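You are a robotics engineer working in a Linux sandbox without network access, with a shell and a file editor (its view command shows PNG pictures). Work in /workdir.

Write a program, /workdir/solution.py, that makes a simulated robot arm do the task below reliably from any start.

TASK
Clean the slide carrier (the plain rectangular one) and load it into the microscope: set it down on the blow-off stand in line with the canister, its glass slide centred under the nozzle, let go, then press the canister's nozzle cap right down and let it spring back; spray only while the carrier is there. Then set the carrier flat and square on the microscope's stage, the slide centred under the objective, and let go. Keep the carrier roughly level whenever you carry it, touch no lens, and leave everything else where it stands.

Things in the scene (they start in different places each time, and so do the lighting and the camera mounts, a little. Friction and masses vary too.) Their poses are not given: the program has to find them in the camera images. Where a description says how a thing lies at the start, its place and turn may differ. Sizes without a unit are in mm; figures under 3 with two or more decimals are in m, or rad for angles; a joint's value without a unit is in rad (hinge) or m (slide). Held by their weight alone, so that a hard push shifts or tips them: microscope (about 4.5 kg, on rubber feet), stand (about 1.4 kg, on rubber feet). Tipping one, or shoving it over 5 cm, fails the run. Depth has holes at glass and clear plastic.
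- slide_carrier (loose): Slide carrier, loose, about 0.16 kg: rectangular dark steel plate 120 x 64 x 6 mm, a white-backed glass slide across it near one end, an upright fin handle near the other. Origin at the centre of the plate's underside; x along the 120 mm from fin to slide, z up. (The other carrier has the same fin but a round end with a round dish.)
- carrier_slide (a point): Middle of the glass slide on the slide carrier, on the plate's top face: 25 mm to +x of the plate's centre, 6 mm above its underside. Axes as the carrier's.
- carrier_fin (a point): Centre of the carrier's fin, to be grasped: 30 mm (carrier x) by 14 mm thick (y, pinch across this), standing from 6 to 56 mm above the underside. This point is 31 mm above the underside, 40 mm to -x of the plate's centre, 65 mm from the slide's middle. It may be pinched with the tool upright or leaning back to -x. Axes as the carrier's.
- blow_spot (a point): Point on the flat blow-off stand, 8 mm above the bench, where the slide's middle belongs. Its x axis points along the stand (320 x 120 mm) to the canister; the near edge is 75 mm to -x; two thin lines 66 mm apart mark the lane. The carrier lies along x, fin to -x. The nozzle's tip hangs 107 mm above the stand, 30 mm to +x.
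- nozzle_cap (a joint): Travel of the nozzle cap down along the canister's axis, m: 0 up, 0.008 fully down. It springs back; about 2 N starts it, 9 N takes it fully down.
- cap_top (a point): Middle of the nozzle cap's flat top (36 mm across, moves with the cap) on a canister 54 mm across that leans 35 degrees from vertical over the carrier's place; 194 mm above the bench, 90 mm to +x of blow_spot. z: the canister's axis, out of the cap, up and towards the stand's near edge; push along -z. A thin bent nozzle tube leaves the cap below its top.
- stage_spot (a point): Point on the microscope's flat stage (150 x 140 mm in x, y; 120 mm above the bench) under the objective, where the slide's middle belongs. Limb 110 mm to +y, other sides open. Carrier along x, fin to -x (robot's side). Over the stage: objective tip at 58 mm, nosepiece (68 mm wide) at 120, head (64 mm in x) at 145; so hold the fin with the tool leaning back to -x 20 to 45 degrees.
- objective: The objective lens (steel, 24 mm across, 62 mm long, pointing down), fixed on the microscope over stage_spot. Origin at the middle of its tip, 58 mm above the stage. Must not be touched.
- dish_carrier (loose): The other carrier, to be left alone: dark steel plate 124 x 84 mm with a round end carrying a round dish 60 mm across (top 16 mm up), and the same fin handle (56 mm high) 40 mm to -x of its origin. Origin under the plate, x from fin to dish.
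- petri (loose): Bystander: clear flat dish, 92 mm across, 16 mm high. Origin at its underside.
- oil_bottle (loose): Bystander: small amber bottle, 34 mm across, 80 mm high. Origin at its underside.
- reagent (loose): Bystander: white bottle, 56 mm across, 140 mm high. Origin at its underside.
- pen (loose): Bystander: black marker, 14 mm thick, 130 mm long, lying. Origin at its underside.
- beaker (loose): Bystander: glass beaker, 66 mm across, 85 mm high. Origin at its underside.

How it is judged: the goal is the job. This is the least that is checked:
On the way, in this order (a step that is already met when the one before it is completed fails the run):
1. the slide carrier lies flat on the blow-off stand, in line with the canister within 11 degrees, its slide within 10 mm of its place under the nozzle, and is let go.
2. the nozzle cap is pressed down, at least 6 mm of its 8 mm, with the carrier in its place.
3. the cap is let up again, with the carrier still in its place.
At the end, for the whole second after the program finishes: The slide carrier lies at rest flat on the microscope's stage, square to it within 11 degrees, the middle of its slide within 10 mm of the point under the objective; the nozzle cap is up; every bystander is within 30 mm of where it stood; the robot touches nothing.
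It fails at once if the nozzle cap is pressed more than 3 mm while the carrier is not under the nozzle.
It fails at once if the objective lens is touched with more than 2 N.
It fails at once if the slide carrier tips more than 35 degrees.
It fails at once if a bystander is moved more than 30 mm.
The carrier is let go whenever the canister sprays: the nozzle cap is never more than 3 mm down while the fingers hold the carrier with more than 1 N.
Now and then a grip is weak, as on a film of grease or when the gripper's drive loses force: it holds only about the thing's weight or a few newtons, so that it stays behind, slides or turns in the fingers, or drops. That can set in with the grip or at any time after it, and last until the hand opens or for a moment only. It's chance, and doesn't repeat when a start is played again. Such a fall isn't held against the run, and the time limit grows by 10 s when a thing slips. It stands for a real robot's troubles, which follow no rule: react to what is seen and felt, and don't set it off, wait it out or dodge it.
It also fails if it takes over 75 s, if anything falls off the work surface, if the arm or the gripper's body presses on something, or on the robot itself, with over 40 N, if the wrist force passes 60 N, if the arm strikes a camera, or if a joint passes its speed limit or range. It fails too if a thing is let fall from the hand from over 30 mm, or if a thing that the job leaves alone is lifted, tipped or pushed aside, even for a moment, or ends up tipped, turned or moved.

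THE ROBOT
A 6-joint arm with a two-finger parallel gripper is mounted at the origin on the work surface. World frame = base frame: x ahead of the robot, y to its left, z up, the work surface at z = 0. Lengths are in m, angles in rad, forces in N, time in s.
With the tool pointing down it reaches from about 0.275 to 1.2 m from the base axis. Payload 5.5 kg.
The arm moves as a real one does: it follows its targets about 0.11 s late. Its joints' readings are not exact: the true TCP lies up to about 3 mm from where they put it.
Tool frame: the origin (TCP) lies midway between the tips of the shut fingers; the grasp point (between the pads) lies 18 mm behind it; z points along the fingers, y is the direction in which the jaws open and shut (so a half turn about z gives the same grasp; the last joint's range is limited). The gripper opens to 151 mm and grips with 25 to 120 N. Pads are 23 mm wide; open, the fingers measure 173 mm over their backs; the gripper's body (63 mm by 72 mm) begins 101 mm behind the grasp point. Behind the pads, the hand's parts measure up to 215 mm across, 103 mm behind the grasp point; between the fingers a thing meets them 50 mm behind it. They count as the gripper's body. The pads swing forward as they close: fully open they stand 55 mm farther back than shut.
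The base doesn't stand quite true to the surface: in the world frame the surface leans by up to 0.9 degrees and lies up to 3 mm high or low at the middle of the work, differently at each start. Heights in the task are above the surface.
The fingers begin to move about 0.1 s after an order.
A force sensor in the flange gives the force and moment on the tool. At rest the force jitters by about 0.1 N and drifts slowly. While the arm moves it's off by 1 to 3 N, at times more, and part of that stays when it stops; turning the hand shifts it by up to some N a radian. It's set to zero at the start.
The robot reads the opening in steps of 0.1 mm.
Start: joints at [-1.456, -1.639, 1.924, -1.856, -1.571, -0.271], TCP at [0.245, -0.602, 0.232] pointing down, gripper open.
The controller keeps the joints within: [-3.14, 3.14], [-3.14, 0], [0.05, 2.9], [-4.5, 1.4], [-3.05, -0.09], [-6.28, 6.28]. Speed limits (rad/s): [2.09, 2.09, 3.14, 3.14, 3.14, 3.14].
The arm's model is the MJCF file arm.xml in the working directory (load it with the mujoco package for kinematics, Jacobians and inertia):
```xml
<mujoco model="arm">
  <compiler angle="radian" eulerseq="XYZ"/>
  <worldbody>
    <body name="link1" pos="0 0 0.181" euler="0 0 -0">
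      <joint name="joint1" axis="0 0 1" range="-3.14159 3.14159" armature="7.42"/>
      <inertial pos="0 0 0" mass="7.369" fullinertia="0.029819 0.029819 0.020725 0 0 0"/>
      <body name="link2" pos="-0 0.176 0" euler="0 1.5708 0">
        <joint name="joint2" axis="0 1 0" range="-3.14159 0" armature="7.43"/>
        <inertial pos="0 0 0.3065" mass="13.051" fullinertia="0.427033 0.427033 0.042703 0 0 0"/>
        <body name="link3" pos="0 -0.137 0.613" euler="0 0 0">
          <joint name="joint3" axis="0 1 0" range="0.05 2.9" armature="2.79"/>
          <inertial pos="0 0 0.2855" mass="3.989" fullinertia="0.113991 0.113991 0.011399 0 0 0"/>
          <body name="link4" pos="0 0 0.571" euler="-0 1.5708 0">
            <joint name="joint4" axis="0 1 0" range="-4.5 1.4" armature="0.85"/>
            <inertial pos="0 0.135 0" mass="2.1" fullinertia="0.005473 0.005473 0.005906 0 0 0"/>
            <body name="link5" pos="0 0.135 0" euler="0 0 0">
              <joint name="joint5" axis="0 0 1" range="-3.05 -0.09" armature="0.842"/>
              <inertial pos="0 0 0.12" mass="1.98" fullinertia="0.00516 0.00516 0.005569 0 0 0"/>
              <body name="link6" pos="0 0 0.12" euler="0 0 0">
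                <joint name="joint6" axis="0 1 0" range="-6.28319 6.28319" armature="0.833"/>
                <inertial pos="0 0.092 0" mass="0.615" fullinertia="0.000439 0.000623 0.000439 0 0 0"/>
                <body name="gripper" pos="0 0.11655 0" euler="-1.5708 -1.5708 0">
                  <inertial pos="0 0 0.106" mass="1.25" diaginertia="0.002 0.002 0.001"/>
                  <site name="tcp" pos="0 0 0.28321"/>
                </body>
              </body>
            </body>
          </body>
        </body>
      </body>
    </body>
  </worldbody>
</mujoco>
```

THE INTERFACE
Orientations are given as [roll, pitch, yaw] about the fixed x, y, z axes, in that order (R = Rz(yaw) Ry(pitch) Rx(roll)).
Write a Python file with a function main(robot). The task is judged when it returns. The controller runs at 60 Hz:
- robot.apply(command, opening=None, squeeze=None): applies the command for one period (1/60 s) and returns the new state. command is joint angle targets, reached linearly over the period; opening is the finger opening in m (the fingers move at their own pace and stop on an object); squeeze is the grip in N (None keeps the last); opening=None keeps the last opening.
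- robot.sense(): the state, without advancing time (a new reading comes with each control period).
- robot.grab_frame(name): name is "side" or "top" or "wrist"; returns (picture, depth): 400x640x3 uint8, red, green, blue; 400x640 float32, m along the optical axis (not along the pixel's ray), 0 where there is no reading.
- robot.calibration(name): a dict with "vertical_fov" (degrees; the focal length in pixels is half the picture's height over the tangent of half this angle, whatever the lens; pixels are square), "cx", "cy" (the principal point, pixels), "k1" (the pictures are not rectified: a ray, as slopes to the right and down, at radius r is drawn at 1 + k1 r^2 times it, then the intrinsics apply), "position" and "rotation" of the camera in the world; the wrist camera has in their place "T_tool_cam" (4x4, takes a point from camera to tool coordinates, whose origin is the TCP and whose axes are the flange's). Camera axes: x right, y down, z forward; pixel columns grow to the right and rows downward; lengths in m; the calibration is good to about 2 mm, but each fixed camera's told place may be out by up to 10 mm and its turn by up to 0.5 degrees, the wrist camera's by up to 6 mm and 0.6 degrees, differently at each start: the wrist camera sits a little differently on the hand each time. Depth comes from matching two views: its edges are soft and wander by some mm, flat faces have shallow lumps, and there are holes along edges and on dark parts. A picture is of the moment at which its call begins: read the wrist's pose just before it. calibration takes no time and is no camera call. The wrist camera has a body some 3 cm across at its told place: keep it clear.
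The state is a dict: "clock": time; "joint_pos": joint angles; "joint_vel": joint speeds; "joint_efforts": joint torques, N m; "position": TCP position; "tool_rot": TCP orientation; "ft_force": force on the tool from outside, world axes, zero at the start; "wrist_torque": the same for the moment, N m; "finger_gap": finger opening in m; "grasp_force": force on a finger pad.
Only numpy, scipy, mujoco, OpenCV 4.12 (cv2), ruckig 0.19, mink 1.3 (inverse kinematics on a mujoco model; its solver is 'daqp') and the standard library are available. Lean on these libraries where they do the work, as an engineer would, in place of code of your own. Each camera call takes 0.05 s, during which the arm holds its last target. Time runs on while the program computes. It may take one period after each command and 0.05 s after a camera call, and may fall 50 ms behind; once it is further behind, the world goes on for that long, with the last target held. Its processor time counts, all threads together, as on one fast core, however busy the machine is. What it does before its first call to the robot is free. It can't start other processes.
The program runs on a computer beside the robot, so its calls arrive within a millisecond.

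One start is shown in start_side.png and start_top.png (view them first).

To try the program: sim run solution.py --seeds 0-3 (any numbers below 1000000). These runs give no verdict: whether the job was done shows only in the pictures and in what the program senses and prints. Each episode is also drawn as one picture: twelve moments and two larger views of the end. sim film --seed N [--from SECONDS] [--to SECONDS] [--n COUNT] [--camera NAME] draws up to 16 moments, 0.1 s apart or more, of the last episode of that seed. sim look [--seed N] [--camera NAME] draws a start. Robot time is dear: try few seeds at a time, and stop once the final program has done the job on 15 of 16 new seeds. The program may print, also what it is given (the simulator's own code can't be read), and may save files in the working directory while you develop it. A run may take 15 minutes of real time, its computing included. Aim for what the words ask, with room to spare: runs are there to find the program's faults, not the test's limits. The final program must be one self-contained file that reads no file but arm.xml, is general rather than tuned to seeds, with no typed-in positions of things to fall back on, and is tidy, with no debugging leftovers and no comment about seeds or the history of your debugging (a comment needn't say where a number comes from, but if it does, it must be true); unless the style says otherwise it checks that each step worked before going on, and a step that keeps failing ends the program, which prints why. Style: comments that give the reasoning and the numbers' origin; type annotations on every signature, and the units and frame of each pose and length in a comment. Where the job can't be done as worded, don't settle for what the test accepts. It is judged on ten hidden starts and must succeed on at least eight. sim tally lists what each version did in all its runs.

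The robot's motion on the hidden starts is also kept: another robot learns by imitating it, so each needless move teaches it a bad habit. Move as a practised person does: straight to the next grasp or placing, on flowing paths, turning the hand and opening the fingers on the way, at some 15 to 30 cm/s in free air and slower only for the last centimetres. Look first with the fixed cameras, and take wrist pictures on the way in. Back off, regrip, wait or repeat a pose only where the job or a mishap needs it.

View /workdir/start_side.png

View /workdir/start_top.png

```bash
cd /workdir; ls -la; sim --help; nproc; python -V; python -c "import matplotlib; print('mpl')"
```

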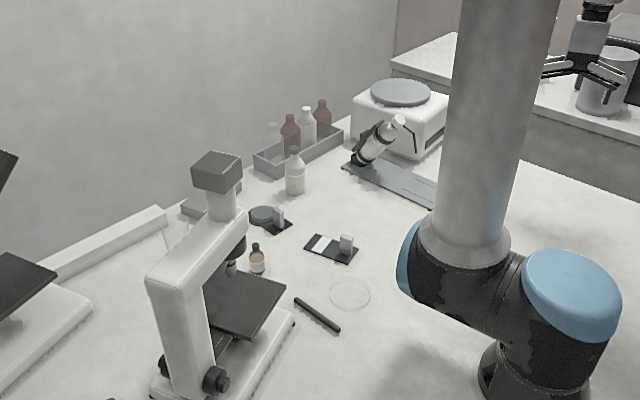

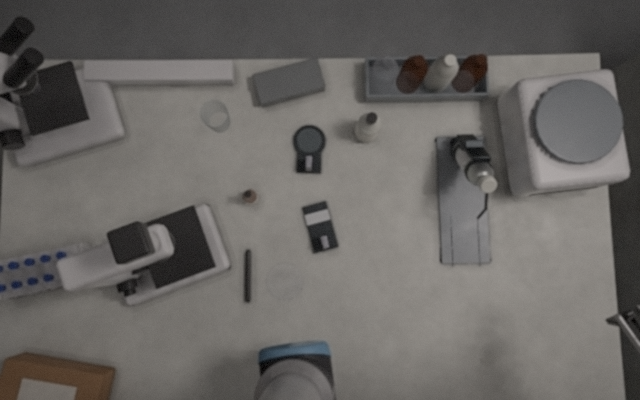

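```text
total 640
drwxr-xr-x  3 agent agent   4096 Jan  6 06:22 .
drwxr-xr-x 23 root  root    4096 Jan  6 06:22 ..
-rw-r--r--  1 agent agent   1917 Jan  1  1970 arm.xml
drwxr-xr-x  2 agent agent   4096 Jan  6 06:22 pics
-rw-r--r--  1 agent agent 334745 Jan  1  1970 start_side.png
-rw-r--r--  1 agent agent 299403 Jan  1  1970 start_top.png
usage: sim [-h] {run,look,film,tally} ...

positional arguments:
  {run,look,film,tally}

options:
  -h, --help            show this help message and exit
4
Python 3.13.15
Traceback (most recent call last):
  File "<string>", line 1, in <module>
    import matplotlib; print('mpl')
    ^^^^^^^^^^^^^^^^^
ModuleNotFoundError: No module named 'matplotlib'
```

```bash
cd /workdir; for c in run look film tally; do sim $c --help; done; ls pics; sim tally
```

```text
usage: sim run [-h] [--seeds SEEDS] [--film] program

positional arguments:
  program

options:
  -h, --help     show this help message and exit
  --seeds SEEDS
  --film
usage: sim look [-h] [--seed SEED] [--camera CAMERA]

options:
  -h, --help       show this help message and exit
  --seed SEED
  --camera CAMERA
usage: sim film [-h] [--seed SEED] [--from START] [--to STOP] [--n N]
                [--camera CAMERA]

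options:
  -h, --help       show this help message and exit
  --seed SEED
  --from START
  --to STOP
  --n N
  --camera CAMERA
usage: sim tally [-h] [program]

positional arguments:
  program

options:
  -h, --help  show this help message and exit
no runs yet
```

```bash
cd /workdir; mkdir -p dev data; cat > dev/cap.py <<'E'
import pickle, time, numpy as np, os
def main(robot):
    d={'state':robot.sense()}
    for n in ['top','side','wrist']:
        d[n]=robot.grab_frame(n); d[n+'_cal']=robot.calibration(n)
    d['top2']=robot.grab_frame('top')
    k=len([f for f in os.listdir('/workdir/data') if f.startswith('cap')])
    pickle.dump(d,open(f'/workdir/data/cap_{time.time():.3f}.pkl','wb'))
    print(d['state']); print(d['top_cal'],d['side_cal'],d['wrist_cal'])
E
time sim run dev/cap.py --seeds 0-1; ls data pics
```

```text
seed 0: ran (1.5 s)
  peaks (forces smoothed over 0.04 s; joint_speed as a share of its limit): {'wrist_N': 0.03, 'joint_speed': 0.0}
  printed:
    {'clock': 0.0, 'joint_pos': array([-1.45600156, -1.6387006 ,  1.92420282, -1.85629953, -1.57079857,
           -0.27100416]), 'joint_vel': array([ 2.89618698e-04, -3.54949774e-04, -5.86907874e-04, -1.81207873e-04,
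           -6.33246344e-04,  7.97668371e-06]), 'joint_efforts': array([-2.60184131e-01, -3.96886917e+01, -4.72749604e+01, -4.59273595e+00,
            2.25872010e-03,  1.93549277e-02]), 'position': array([ 0.24459127, -0.60224075,  0.23200931]), 'tool_rot': array([ 3.14159023e+00, -3.57964958e-07, -1.18499740e+00]), 'ft_force': array([0., 0., 0.]), 'wrist_torque': array([-4.26050118e-05, -5.99466128e-04,  3.62623295e-04]), 'grasp_force': 0.0, 'finger_gap': 0.150792}
    {'vertical_fov': 42.741738569103006, 'cx': 316.0952272356775, 'cy': 207.62043894815514, 'k1': 0.05069619166031901, 'position': array([ 0.44060354, -0.04011137,  1.27294769]), 'rotation': array([-3.05053912,  0.00657037, -1.5809876 ])} {'vertical_fov': 42.85989033901224, 'cx': 318.3017079621517, 'cy': 198.83189631777245, 'k1': 0.005561259842818911, 'position': array([-0.08933013,  0.64649436,  0.80318639]), 'rotation': array([-2.20204737, -0.00966241, -2.38472199])} {'vertical_fov': 54.903734289272506, 'cx': 323.9131695974626, 'cy': 196.3134806195385, 'k1': -0.07116731394172224, 'T_tool_cam': array([[-1.10324970e-04, -9.33487685e-01, -3.58609438e-01,
             9.79724112e-02],
           [ 9.99999974e-01, -1.75052134e-04,  1.48027461e-04,
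            -4.12003149e-03],
           [-2.00957159e-04, -3.58609412e-01,  9.33487680e-01,
            -2.24108824e-01],
           [ 0.00000000e+00,  0.00000000e+00,  0.00000000e+00,
             1.00000000e+00]])}
seed 1: ran (1.5 s)
  peaks (forces smoothed over 0.04 s; joint_speed as a share of its limit): {'wrist_N': 0.04, 'joint_speed': 0.0}
  printed:
    {'clock': 0.0, 'joint_pos': array([-1.45599962, -1.63869889,  1.92420032, -1.85630139, -1.57079792,
           -0.27099901]), 'joint_vel': array([-0.00052742, -0.0001408 , -0.00104903,  0.00058678, -0.00023881,
            0.00077429]), 'joint_efforts': array([ 5.46709103e-01, -4.03925528e+01, -4.71270292e+01, -4.56064668e+00,
            9.70125270e-02,  4.52693109e-02]), 'position': array([ 0.24459296, -0.60224247,  0.23201013]), 'tool_rot': array([ 3.14159014e+00, -3.07934172e-06, -1.18500060e+00]), 'ft_force': array([0., 0., 0.]), 'wrist_torque': array([0.00694815, 0.00463184, 0.00261814]), 'grasp_force': 0.0, 'finger_gap': 0.150792}
    {'vertical_fov': 42.741738569103006, 'cx': 316.0952272356775, 'cy': 207.62043894815514, 'k1': 0.05069619166031901, 'position': array([ 0.43383442, -0.0163409 ,  1.28946754]), 'rotation': array([-3.05274325,  0.00429544, -1.59081939])} {'vertical_fov': 42.85989033901224, 'cx': 318.3017079621517, 'cy': 198.83189631777245, 'k1': 0.005561259842818911, 'position': array([-0.07975632,  0.66775726,  0.81664227]), 'rotation': array([-2.20947771,  0.00649038, -2.41367757])} {'vertical_fov': 54.903734289272506, 'cx': 323.9131695974626, 'cy': 196.3134806195385, 'k1': -0.07116731394172224, 'T_tool_cam': array([[-1.10324970e-04, -9.33487685e-01, -3.58609438e-01,
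             9.79721891e-02],
           [ 9.99999974e-01, -1.75052134e-04,  1.48027461e-04,
            -4.11467634e-03],
           [-2.00957159e-04, -3.58609412e-01,  9.33487680e-01,
            -2.24111699e-01],
           [ 0.00000000e+00,  0.00000000e+00,  0.00000000e+00,
             1.00000000e+00]])}
2 run
data:
cap_1799216590.017.pkl
cap_1799216590.152.pkl

pics:

real	0m7.214s
user	0m0.055s
sys	0m0.016s
```

```bash
cd /workdir; sim run dev/cap.py --seeds 2-11 >/dev/null; i=0; for f in $(ls data/cap_*); do mv $f data/s$i.pkl; i=$((i+1)); done; ls data pics . ; cat > dev/v.py <<'E'
import pickle,cv2,numpy as np
D=[pickle.load(open(f'data/s{i}.pkl','rb')) for i in range(12)]
for n in ['top','side']:
    im=np.vstack([np.hstack([D[r*3+c][n][0] for c in range(3)]) for r in range(4)])
    cv2.imwrite(f'pics/all_{n}.png',im[...,::-1])
for d in D: print(d['top_cal']['position'],d['side_cal']['position'])
E
python dev/v.py
```

View /workdir/pics/all_top.png

View /workdir/pics/all_side.png

```text
.:
arm.xml
data
dev
pics
start_side.png
start_top.png

data:
s0.pkl
s1.pkl
s10.pkl
s11.pkl
s2.pkl
s3.pkl
s4.pkl
s5.pkl
s6.pkl
s7.pkl
s8.pkl
s9.pkl

pics:
[ 0.43383442 -0.0163409   1.28946754] [-0.07975632  0.66775726  0.81664227]
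[ 0.44060354 -0.04011137  1.27294769] [-0.08933013  0.64649436  0.80318639]
[ 0.42933251 -0.015863    1.2972786 ] [-0.09467511  0.6648013   0.83703744]
[ 0.42602318 -0.02450435  1.29425088] [-0.12188292  0.67744222  0.7883033 ]
[ 0.43020417 -0.02334028  1.27797299] [-0.10880231  0.65280259  0.82538193]
[ 0.43108544 -0.02766492  1.29386022] [-0.06710629  0.6407607   0.83086257]
[ 0.40466149 -0.04445428  1.27363813] [-0.11471624  0.64115287  0.82261631]
[ 0.46899324 -0.03521703  1.28714944] [-0.08229008  0.65536001  0.82196824]
[ 0.44585635 -0.01023169  1.29507763] [-0.0689299   0.67536539  0.81773561]
[ 0.45848372 -0.01054384  1.28762356] [-0.0716747   0.65366022  0.83823623]
[ 0.41710873 -0.0205403   1.29709095] [-0.0862399   0.65482661  0.83202598]
[ 0.47027072 -0.0382077   1.30151843] [-0.06419947  0.67067569  0.84801581]
```

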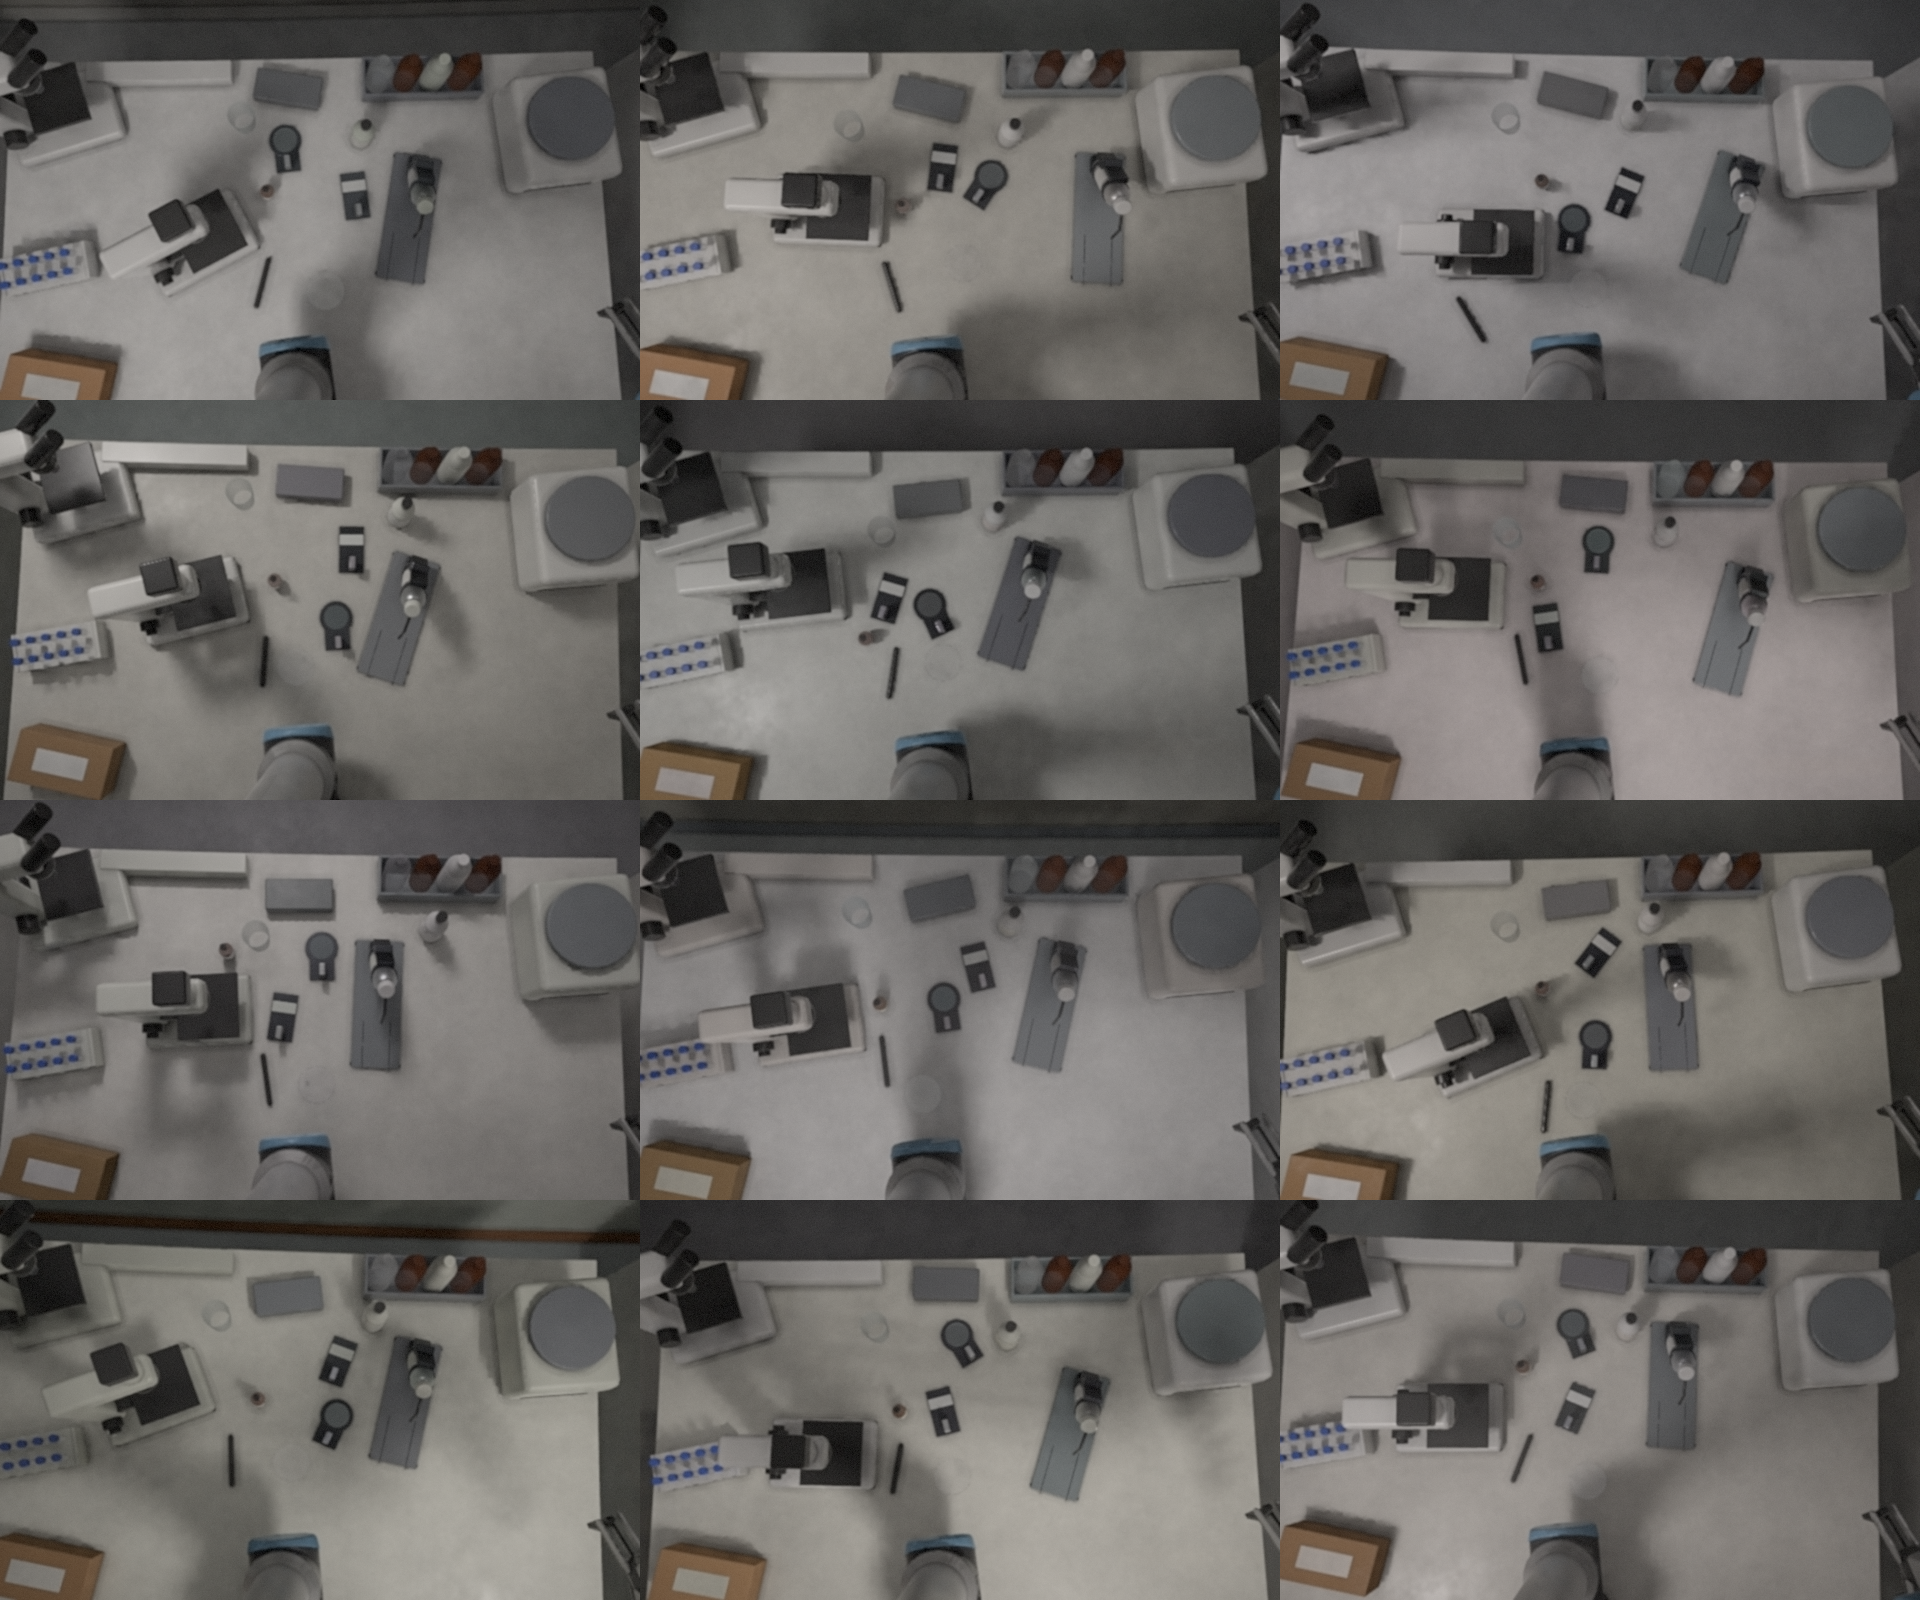

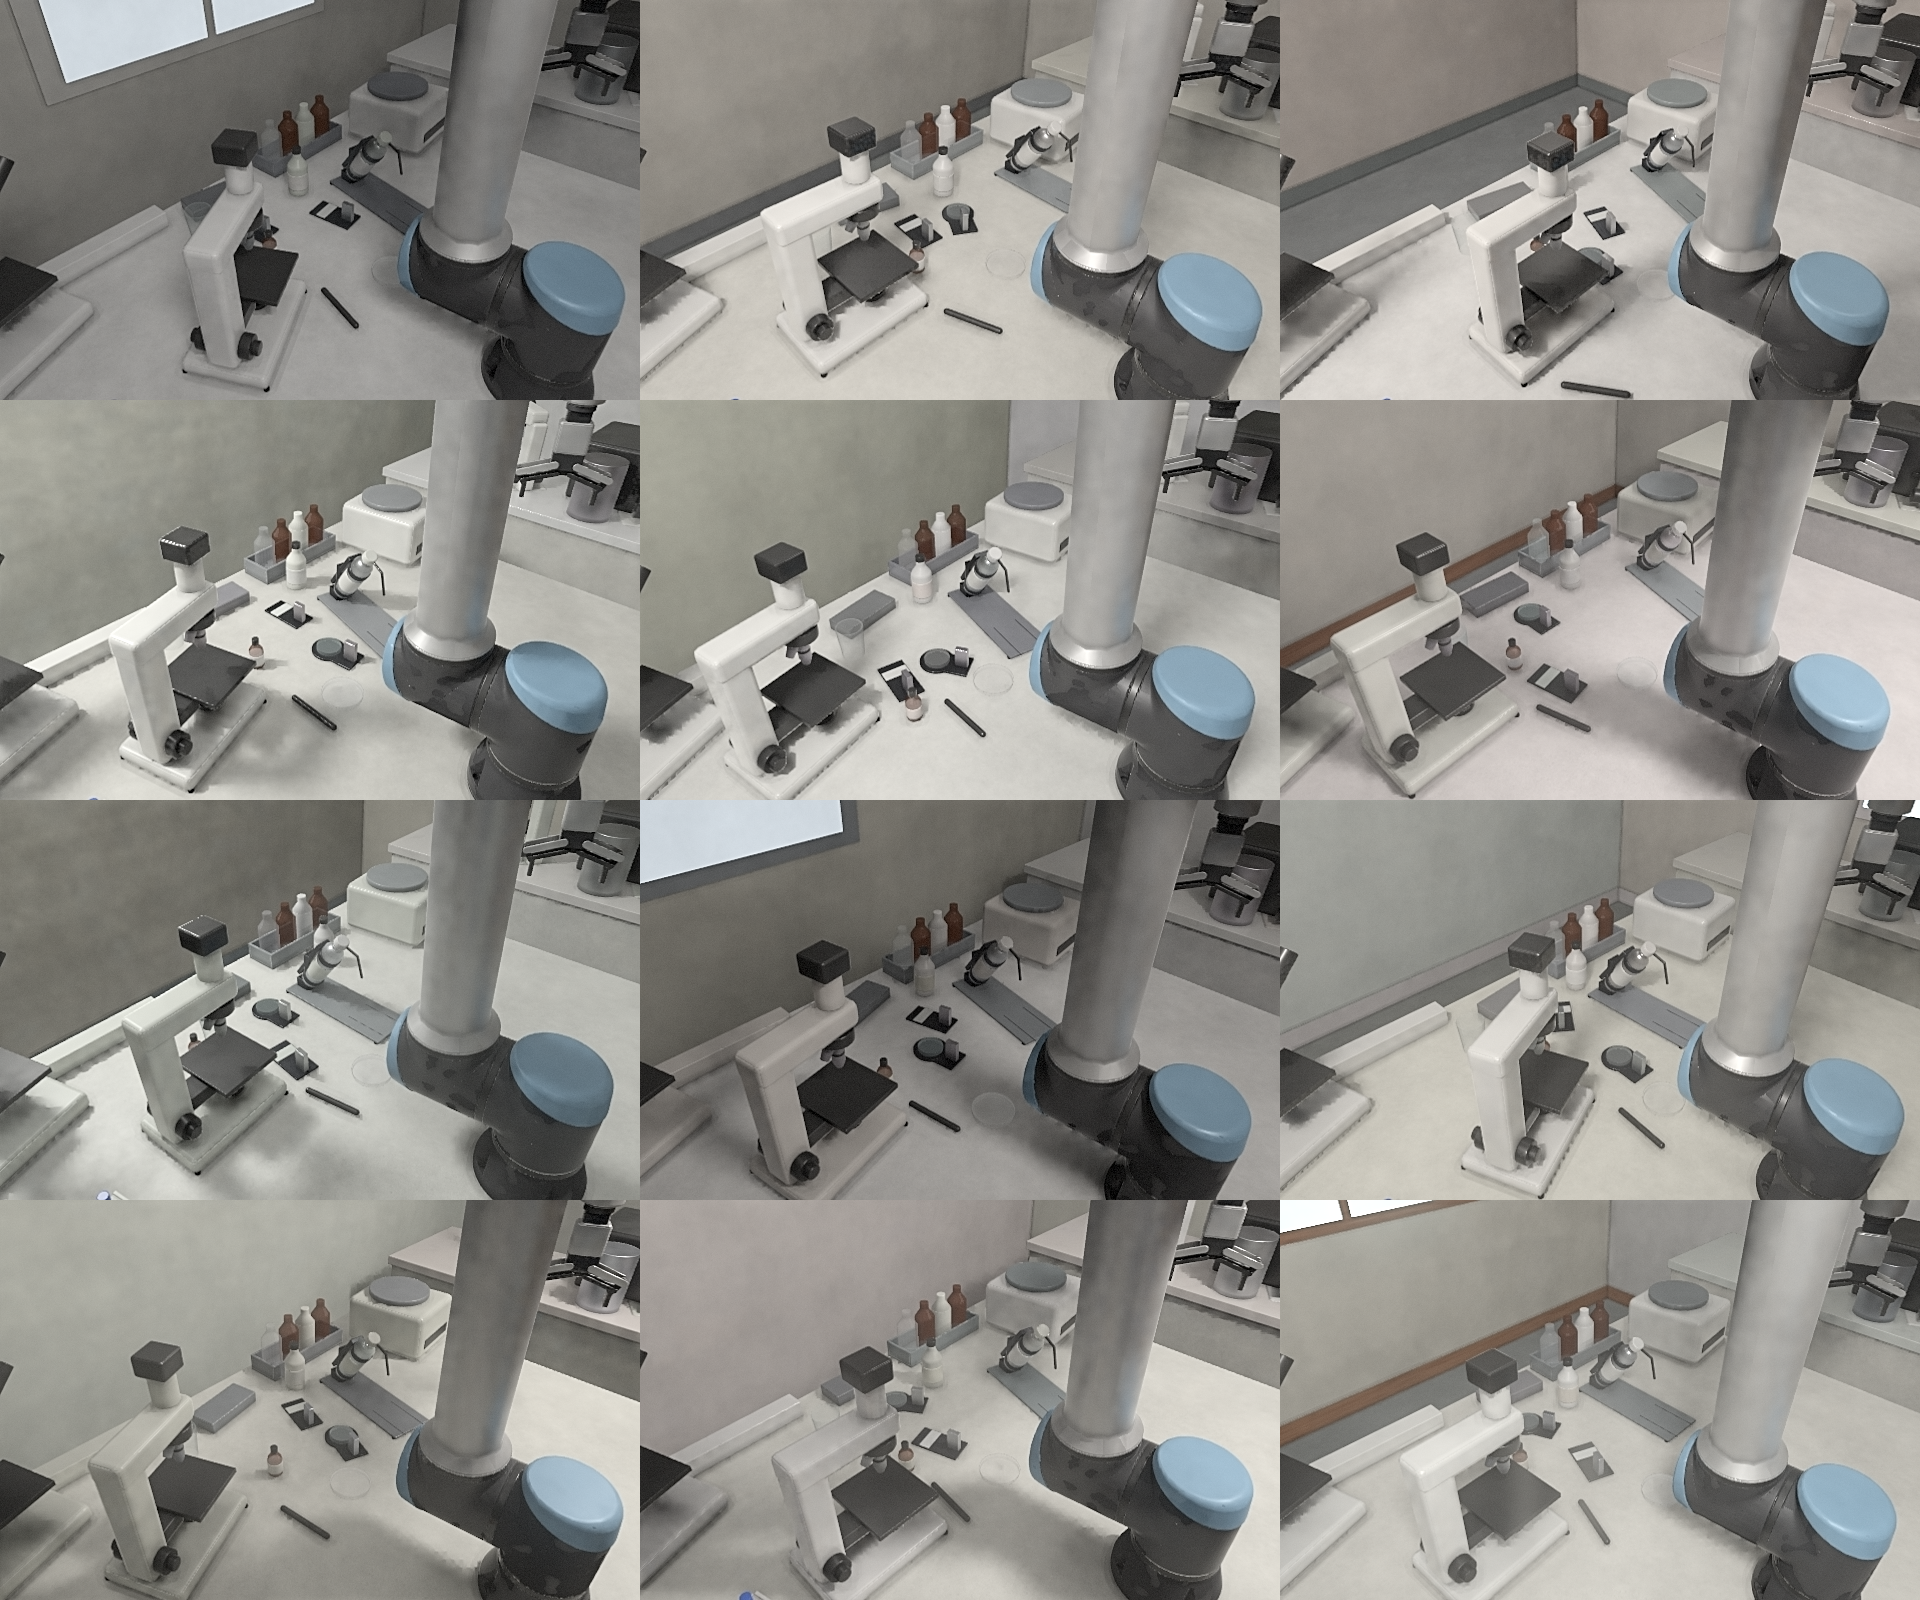

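```bash
cd /workdir; cat > dev/g.py <<'E'
import pickle,cv2,numpy as np
from scipy.spatial.transform import Rotation as Rot
def rays(cal):
    f=200/np.tan(np.radians(cal['vertical_fov'])/2)
    u,v=np.meshgrid(np.arange(640),np.arange(400))
    xd=(u-cal['cx'])/f; yd=(v-cal['cy'])/f
    x,y=xd.copy(),yd.copy()
    for _ in range(8):
        s=1+cal['k1']*(x*x+y*y); x=xd/s;y=yd/s
    return np.dstack([x,y,np.ones_like(x)])
def pose(cal,st=None):
    if 'T_tool_cam' in cal:
        T=np.eye(4);T[:3,:3]=Rot.from_euler('xyz',st['tool_rot']).as_matrix();T[:3,3]=st['position']
        return T@cal['T_tool_cam']
    T=np.eye(4);T[:3,:3]=Rot.from_euler('xyz',cal['rotation']).as_matrix();T[:3,3]=cal['position'];return T
def cloud(dep,cal,st=None):
    T=pose(cal,st); P=(rays(cal)*dep[...,None])@T[:3,:3].T+T[:3,3]; P[dep<=0]=np.nan; return P
def col(z,lo,hi):
    im=cv2.applyColorMap(np.clip(np.nan_to_num((z-lo)/(hi-lo))*255,0,255).astype(np.uint8),cv2.COLORMAP_TURBO); im[np.isnan(z)]=0; return im
E
cat > dev/v2.py <<'E'
from g import *
rows=[]
for i in [0,3]:
    d=pickle.load(open(f'data/s{i}.pkl','rb'))
    P=cloud(d['top'][1],d['top_cal']); S=cloud(d['side'][1],d['side_cal'])
    rows.append(np.hstack([col(P[...,2],-.02,.04),col(P[...,2],0,.45),col(S[...,2],0,.45)]))
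rows.append(np.hstack([d['wrist'][0][...,::-1],col(np.where(d['wrist'][1]>0,d['wrist'][1],np.nan),0,.6),col(S[...,2],-.02,.04)]))
cv2.imwrite('pics/a.png',np.vstack(rows))
E
python dev/v2.py
```

View /workdir/pics/a.png

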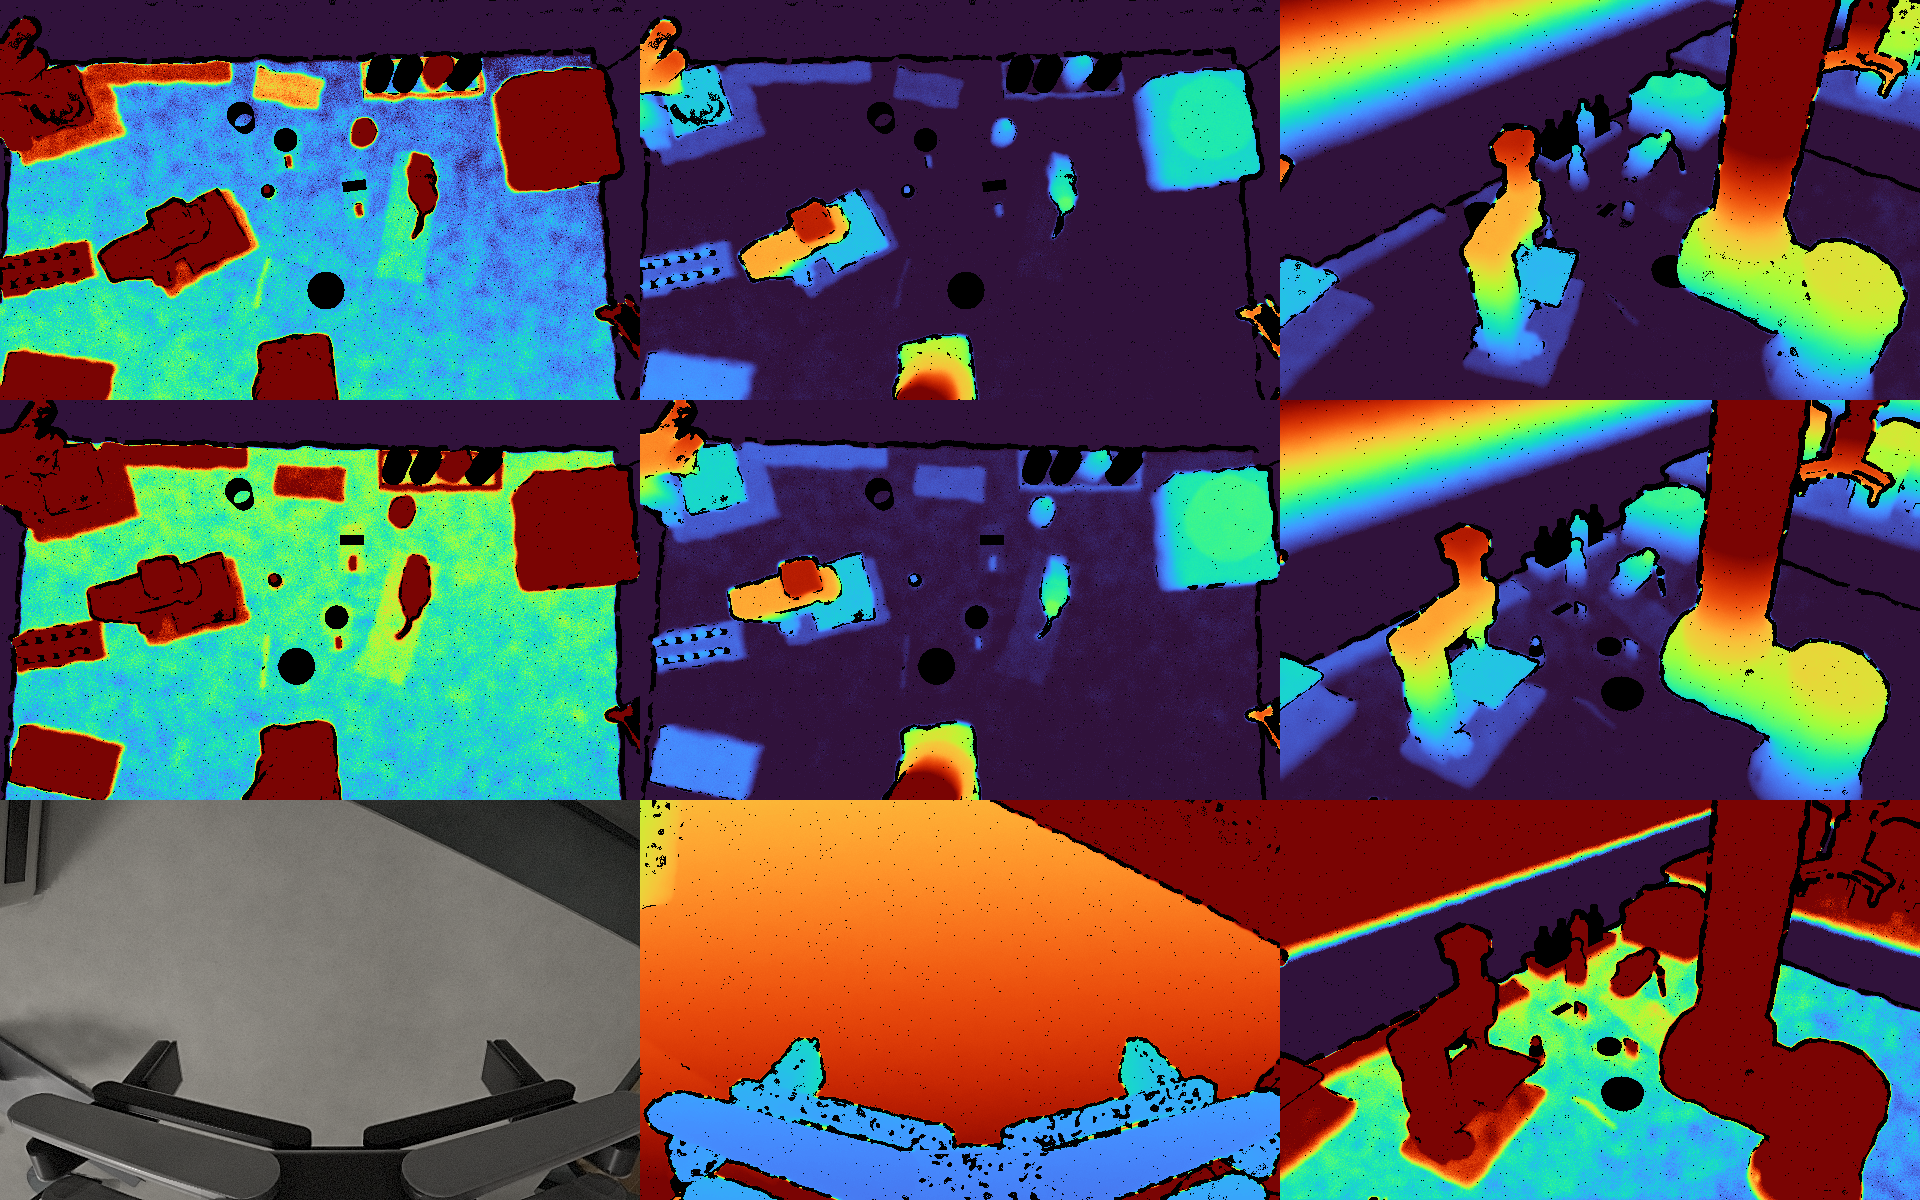

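```bash
cd /workdir; cat >> dev/g.py <<'E'
def plane(P):
    p=P[::4,::4].reshape(-1,3); p=p[np.isfinite(p[:,2])]; p=p[np.abs(p[:,2])<.03]
    k=np.abs(p[:,2]-np.median(p[:,2]))<.015
    for t in (.008,.005,.004,.004):
        A=np.c_[p[:,:2],np.ones(len(p))]; c=np.linalg.lstsq(A[k],p[k,2],rcond=None)[0]; k=np.abs(A@c-p[:,2])<t
    return c
def proj(cal,T,X):
    f=200/np.tan(np.radians(cal['vertical_fov'])/2)
    c=(X-T[:3,3])@T[:3,:3]; xy=c[...,:2]/c[...,2:]; xy=xy*(1+cal['k1']*(xy**2).sum(-1,keepdims=True))
    return xy*f+[cal['cx'],cal['cy']]
E
cat > dev/v3.py <<'E'
from g import *
rows=[]
for i in [0,4,10]:
    d=pickle.load(open(f'data/s{i}.pkl','rb'))
    P=cloud(d['top'][1],d['top_cal']); c=plane(P); print(c)
    r=.0015
    X,Y=np.meshgrid(np.arange(.95,.15,-r),np.arange(.7,-.55,-r),indexing='ij')
    uv=proj(d['top_cal'],pose(d['top_cal']),np.dstack([X,Y,c[0]*X+c[1]*Y+c[2]+.006])).astype(np.float32)
    im=cv2.remap(d['top'][0][...,::-1].copy(),uv[...,0],uv[...,1],cv2.INTER_CUBIC)
    H=np.full(X.shape,np.nan)
    p=P.reshape(-1,3);p=p[np.isfinite(p[:,2])];h=p[:,2]-p[:,:2]@c[:2]-c[2];o=np.argsort(h);p=p[o];h=h[o]
    a=np.round((.95-p[:,0])/r).astype(int);b=np.round((.7-p[:,1])/r).astype(int);k=(a>=0)&(a<X.shape[0])&(b>=0)&(b<X.shape[1])
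    H[a[k],b[k]]=h[k]; H=cv2.dilate(np.nan_to_num(H,nan=-1),np.ones((2,2)));H[H<-.5]=np.nan
    rows.append(np.hstack([im,col(H,-.02,.45)]))
cv2.imwrite('pics/a.png',np.vstack(rows))
E
python dev/v3.py
```

View /workdir/pics/a.png

```text
[-0.01423861  0.00678895  0.00097116]
[-0.00118479  0.01318372 -0.00264132]
[ 0.00136244 -0.00615377 -0.00609703]
```

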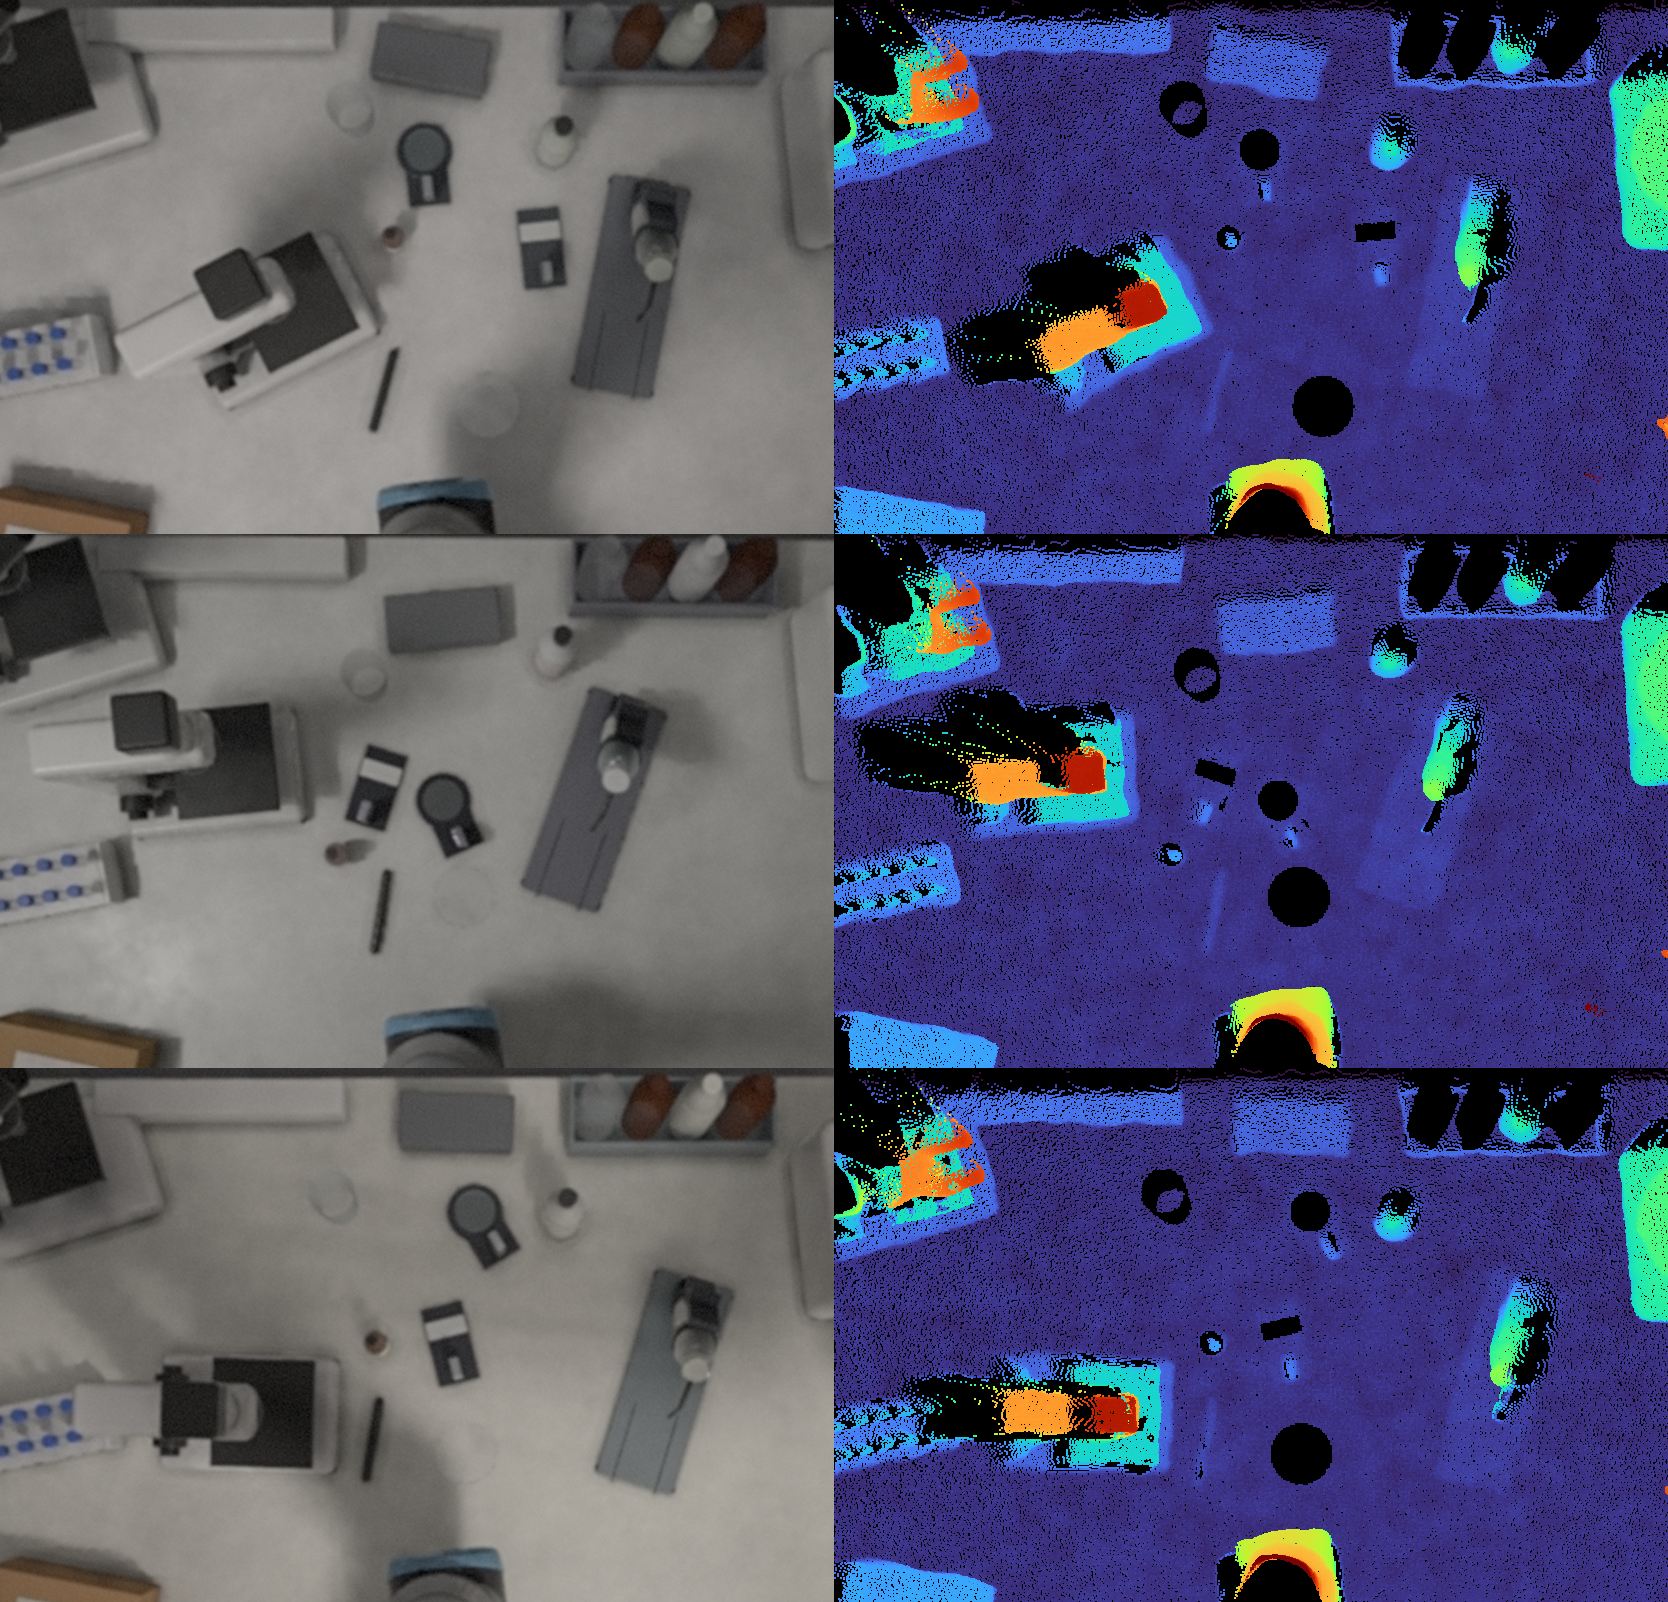

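View /workdir/pics/a.png

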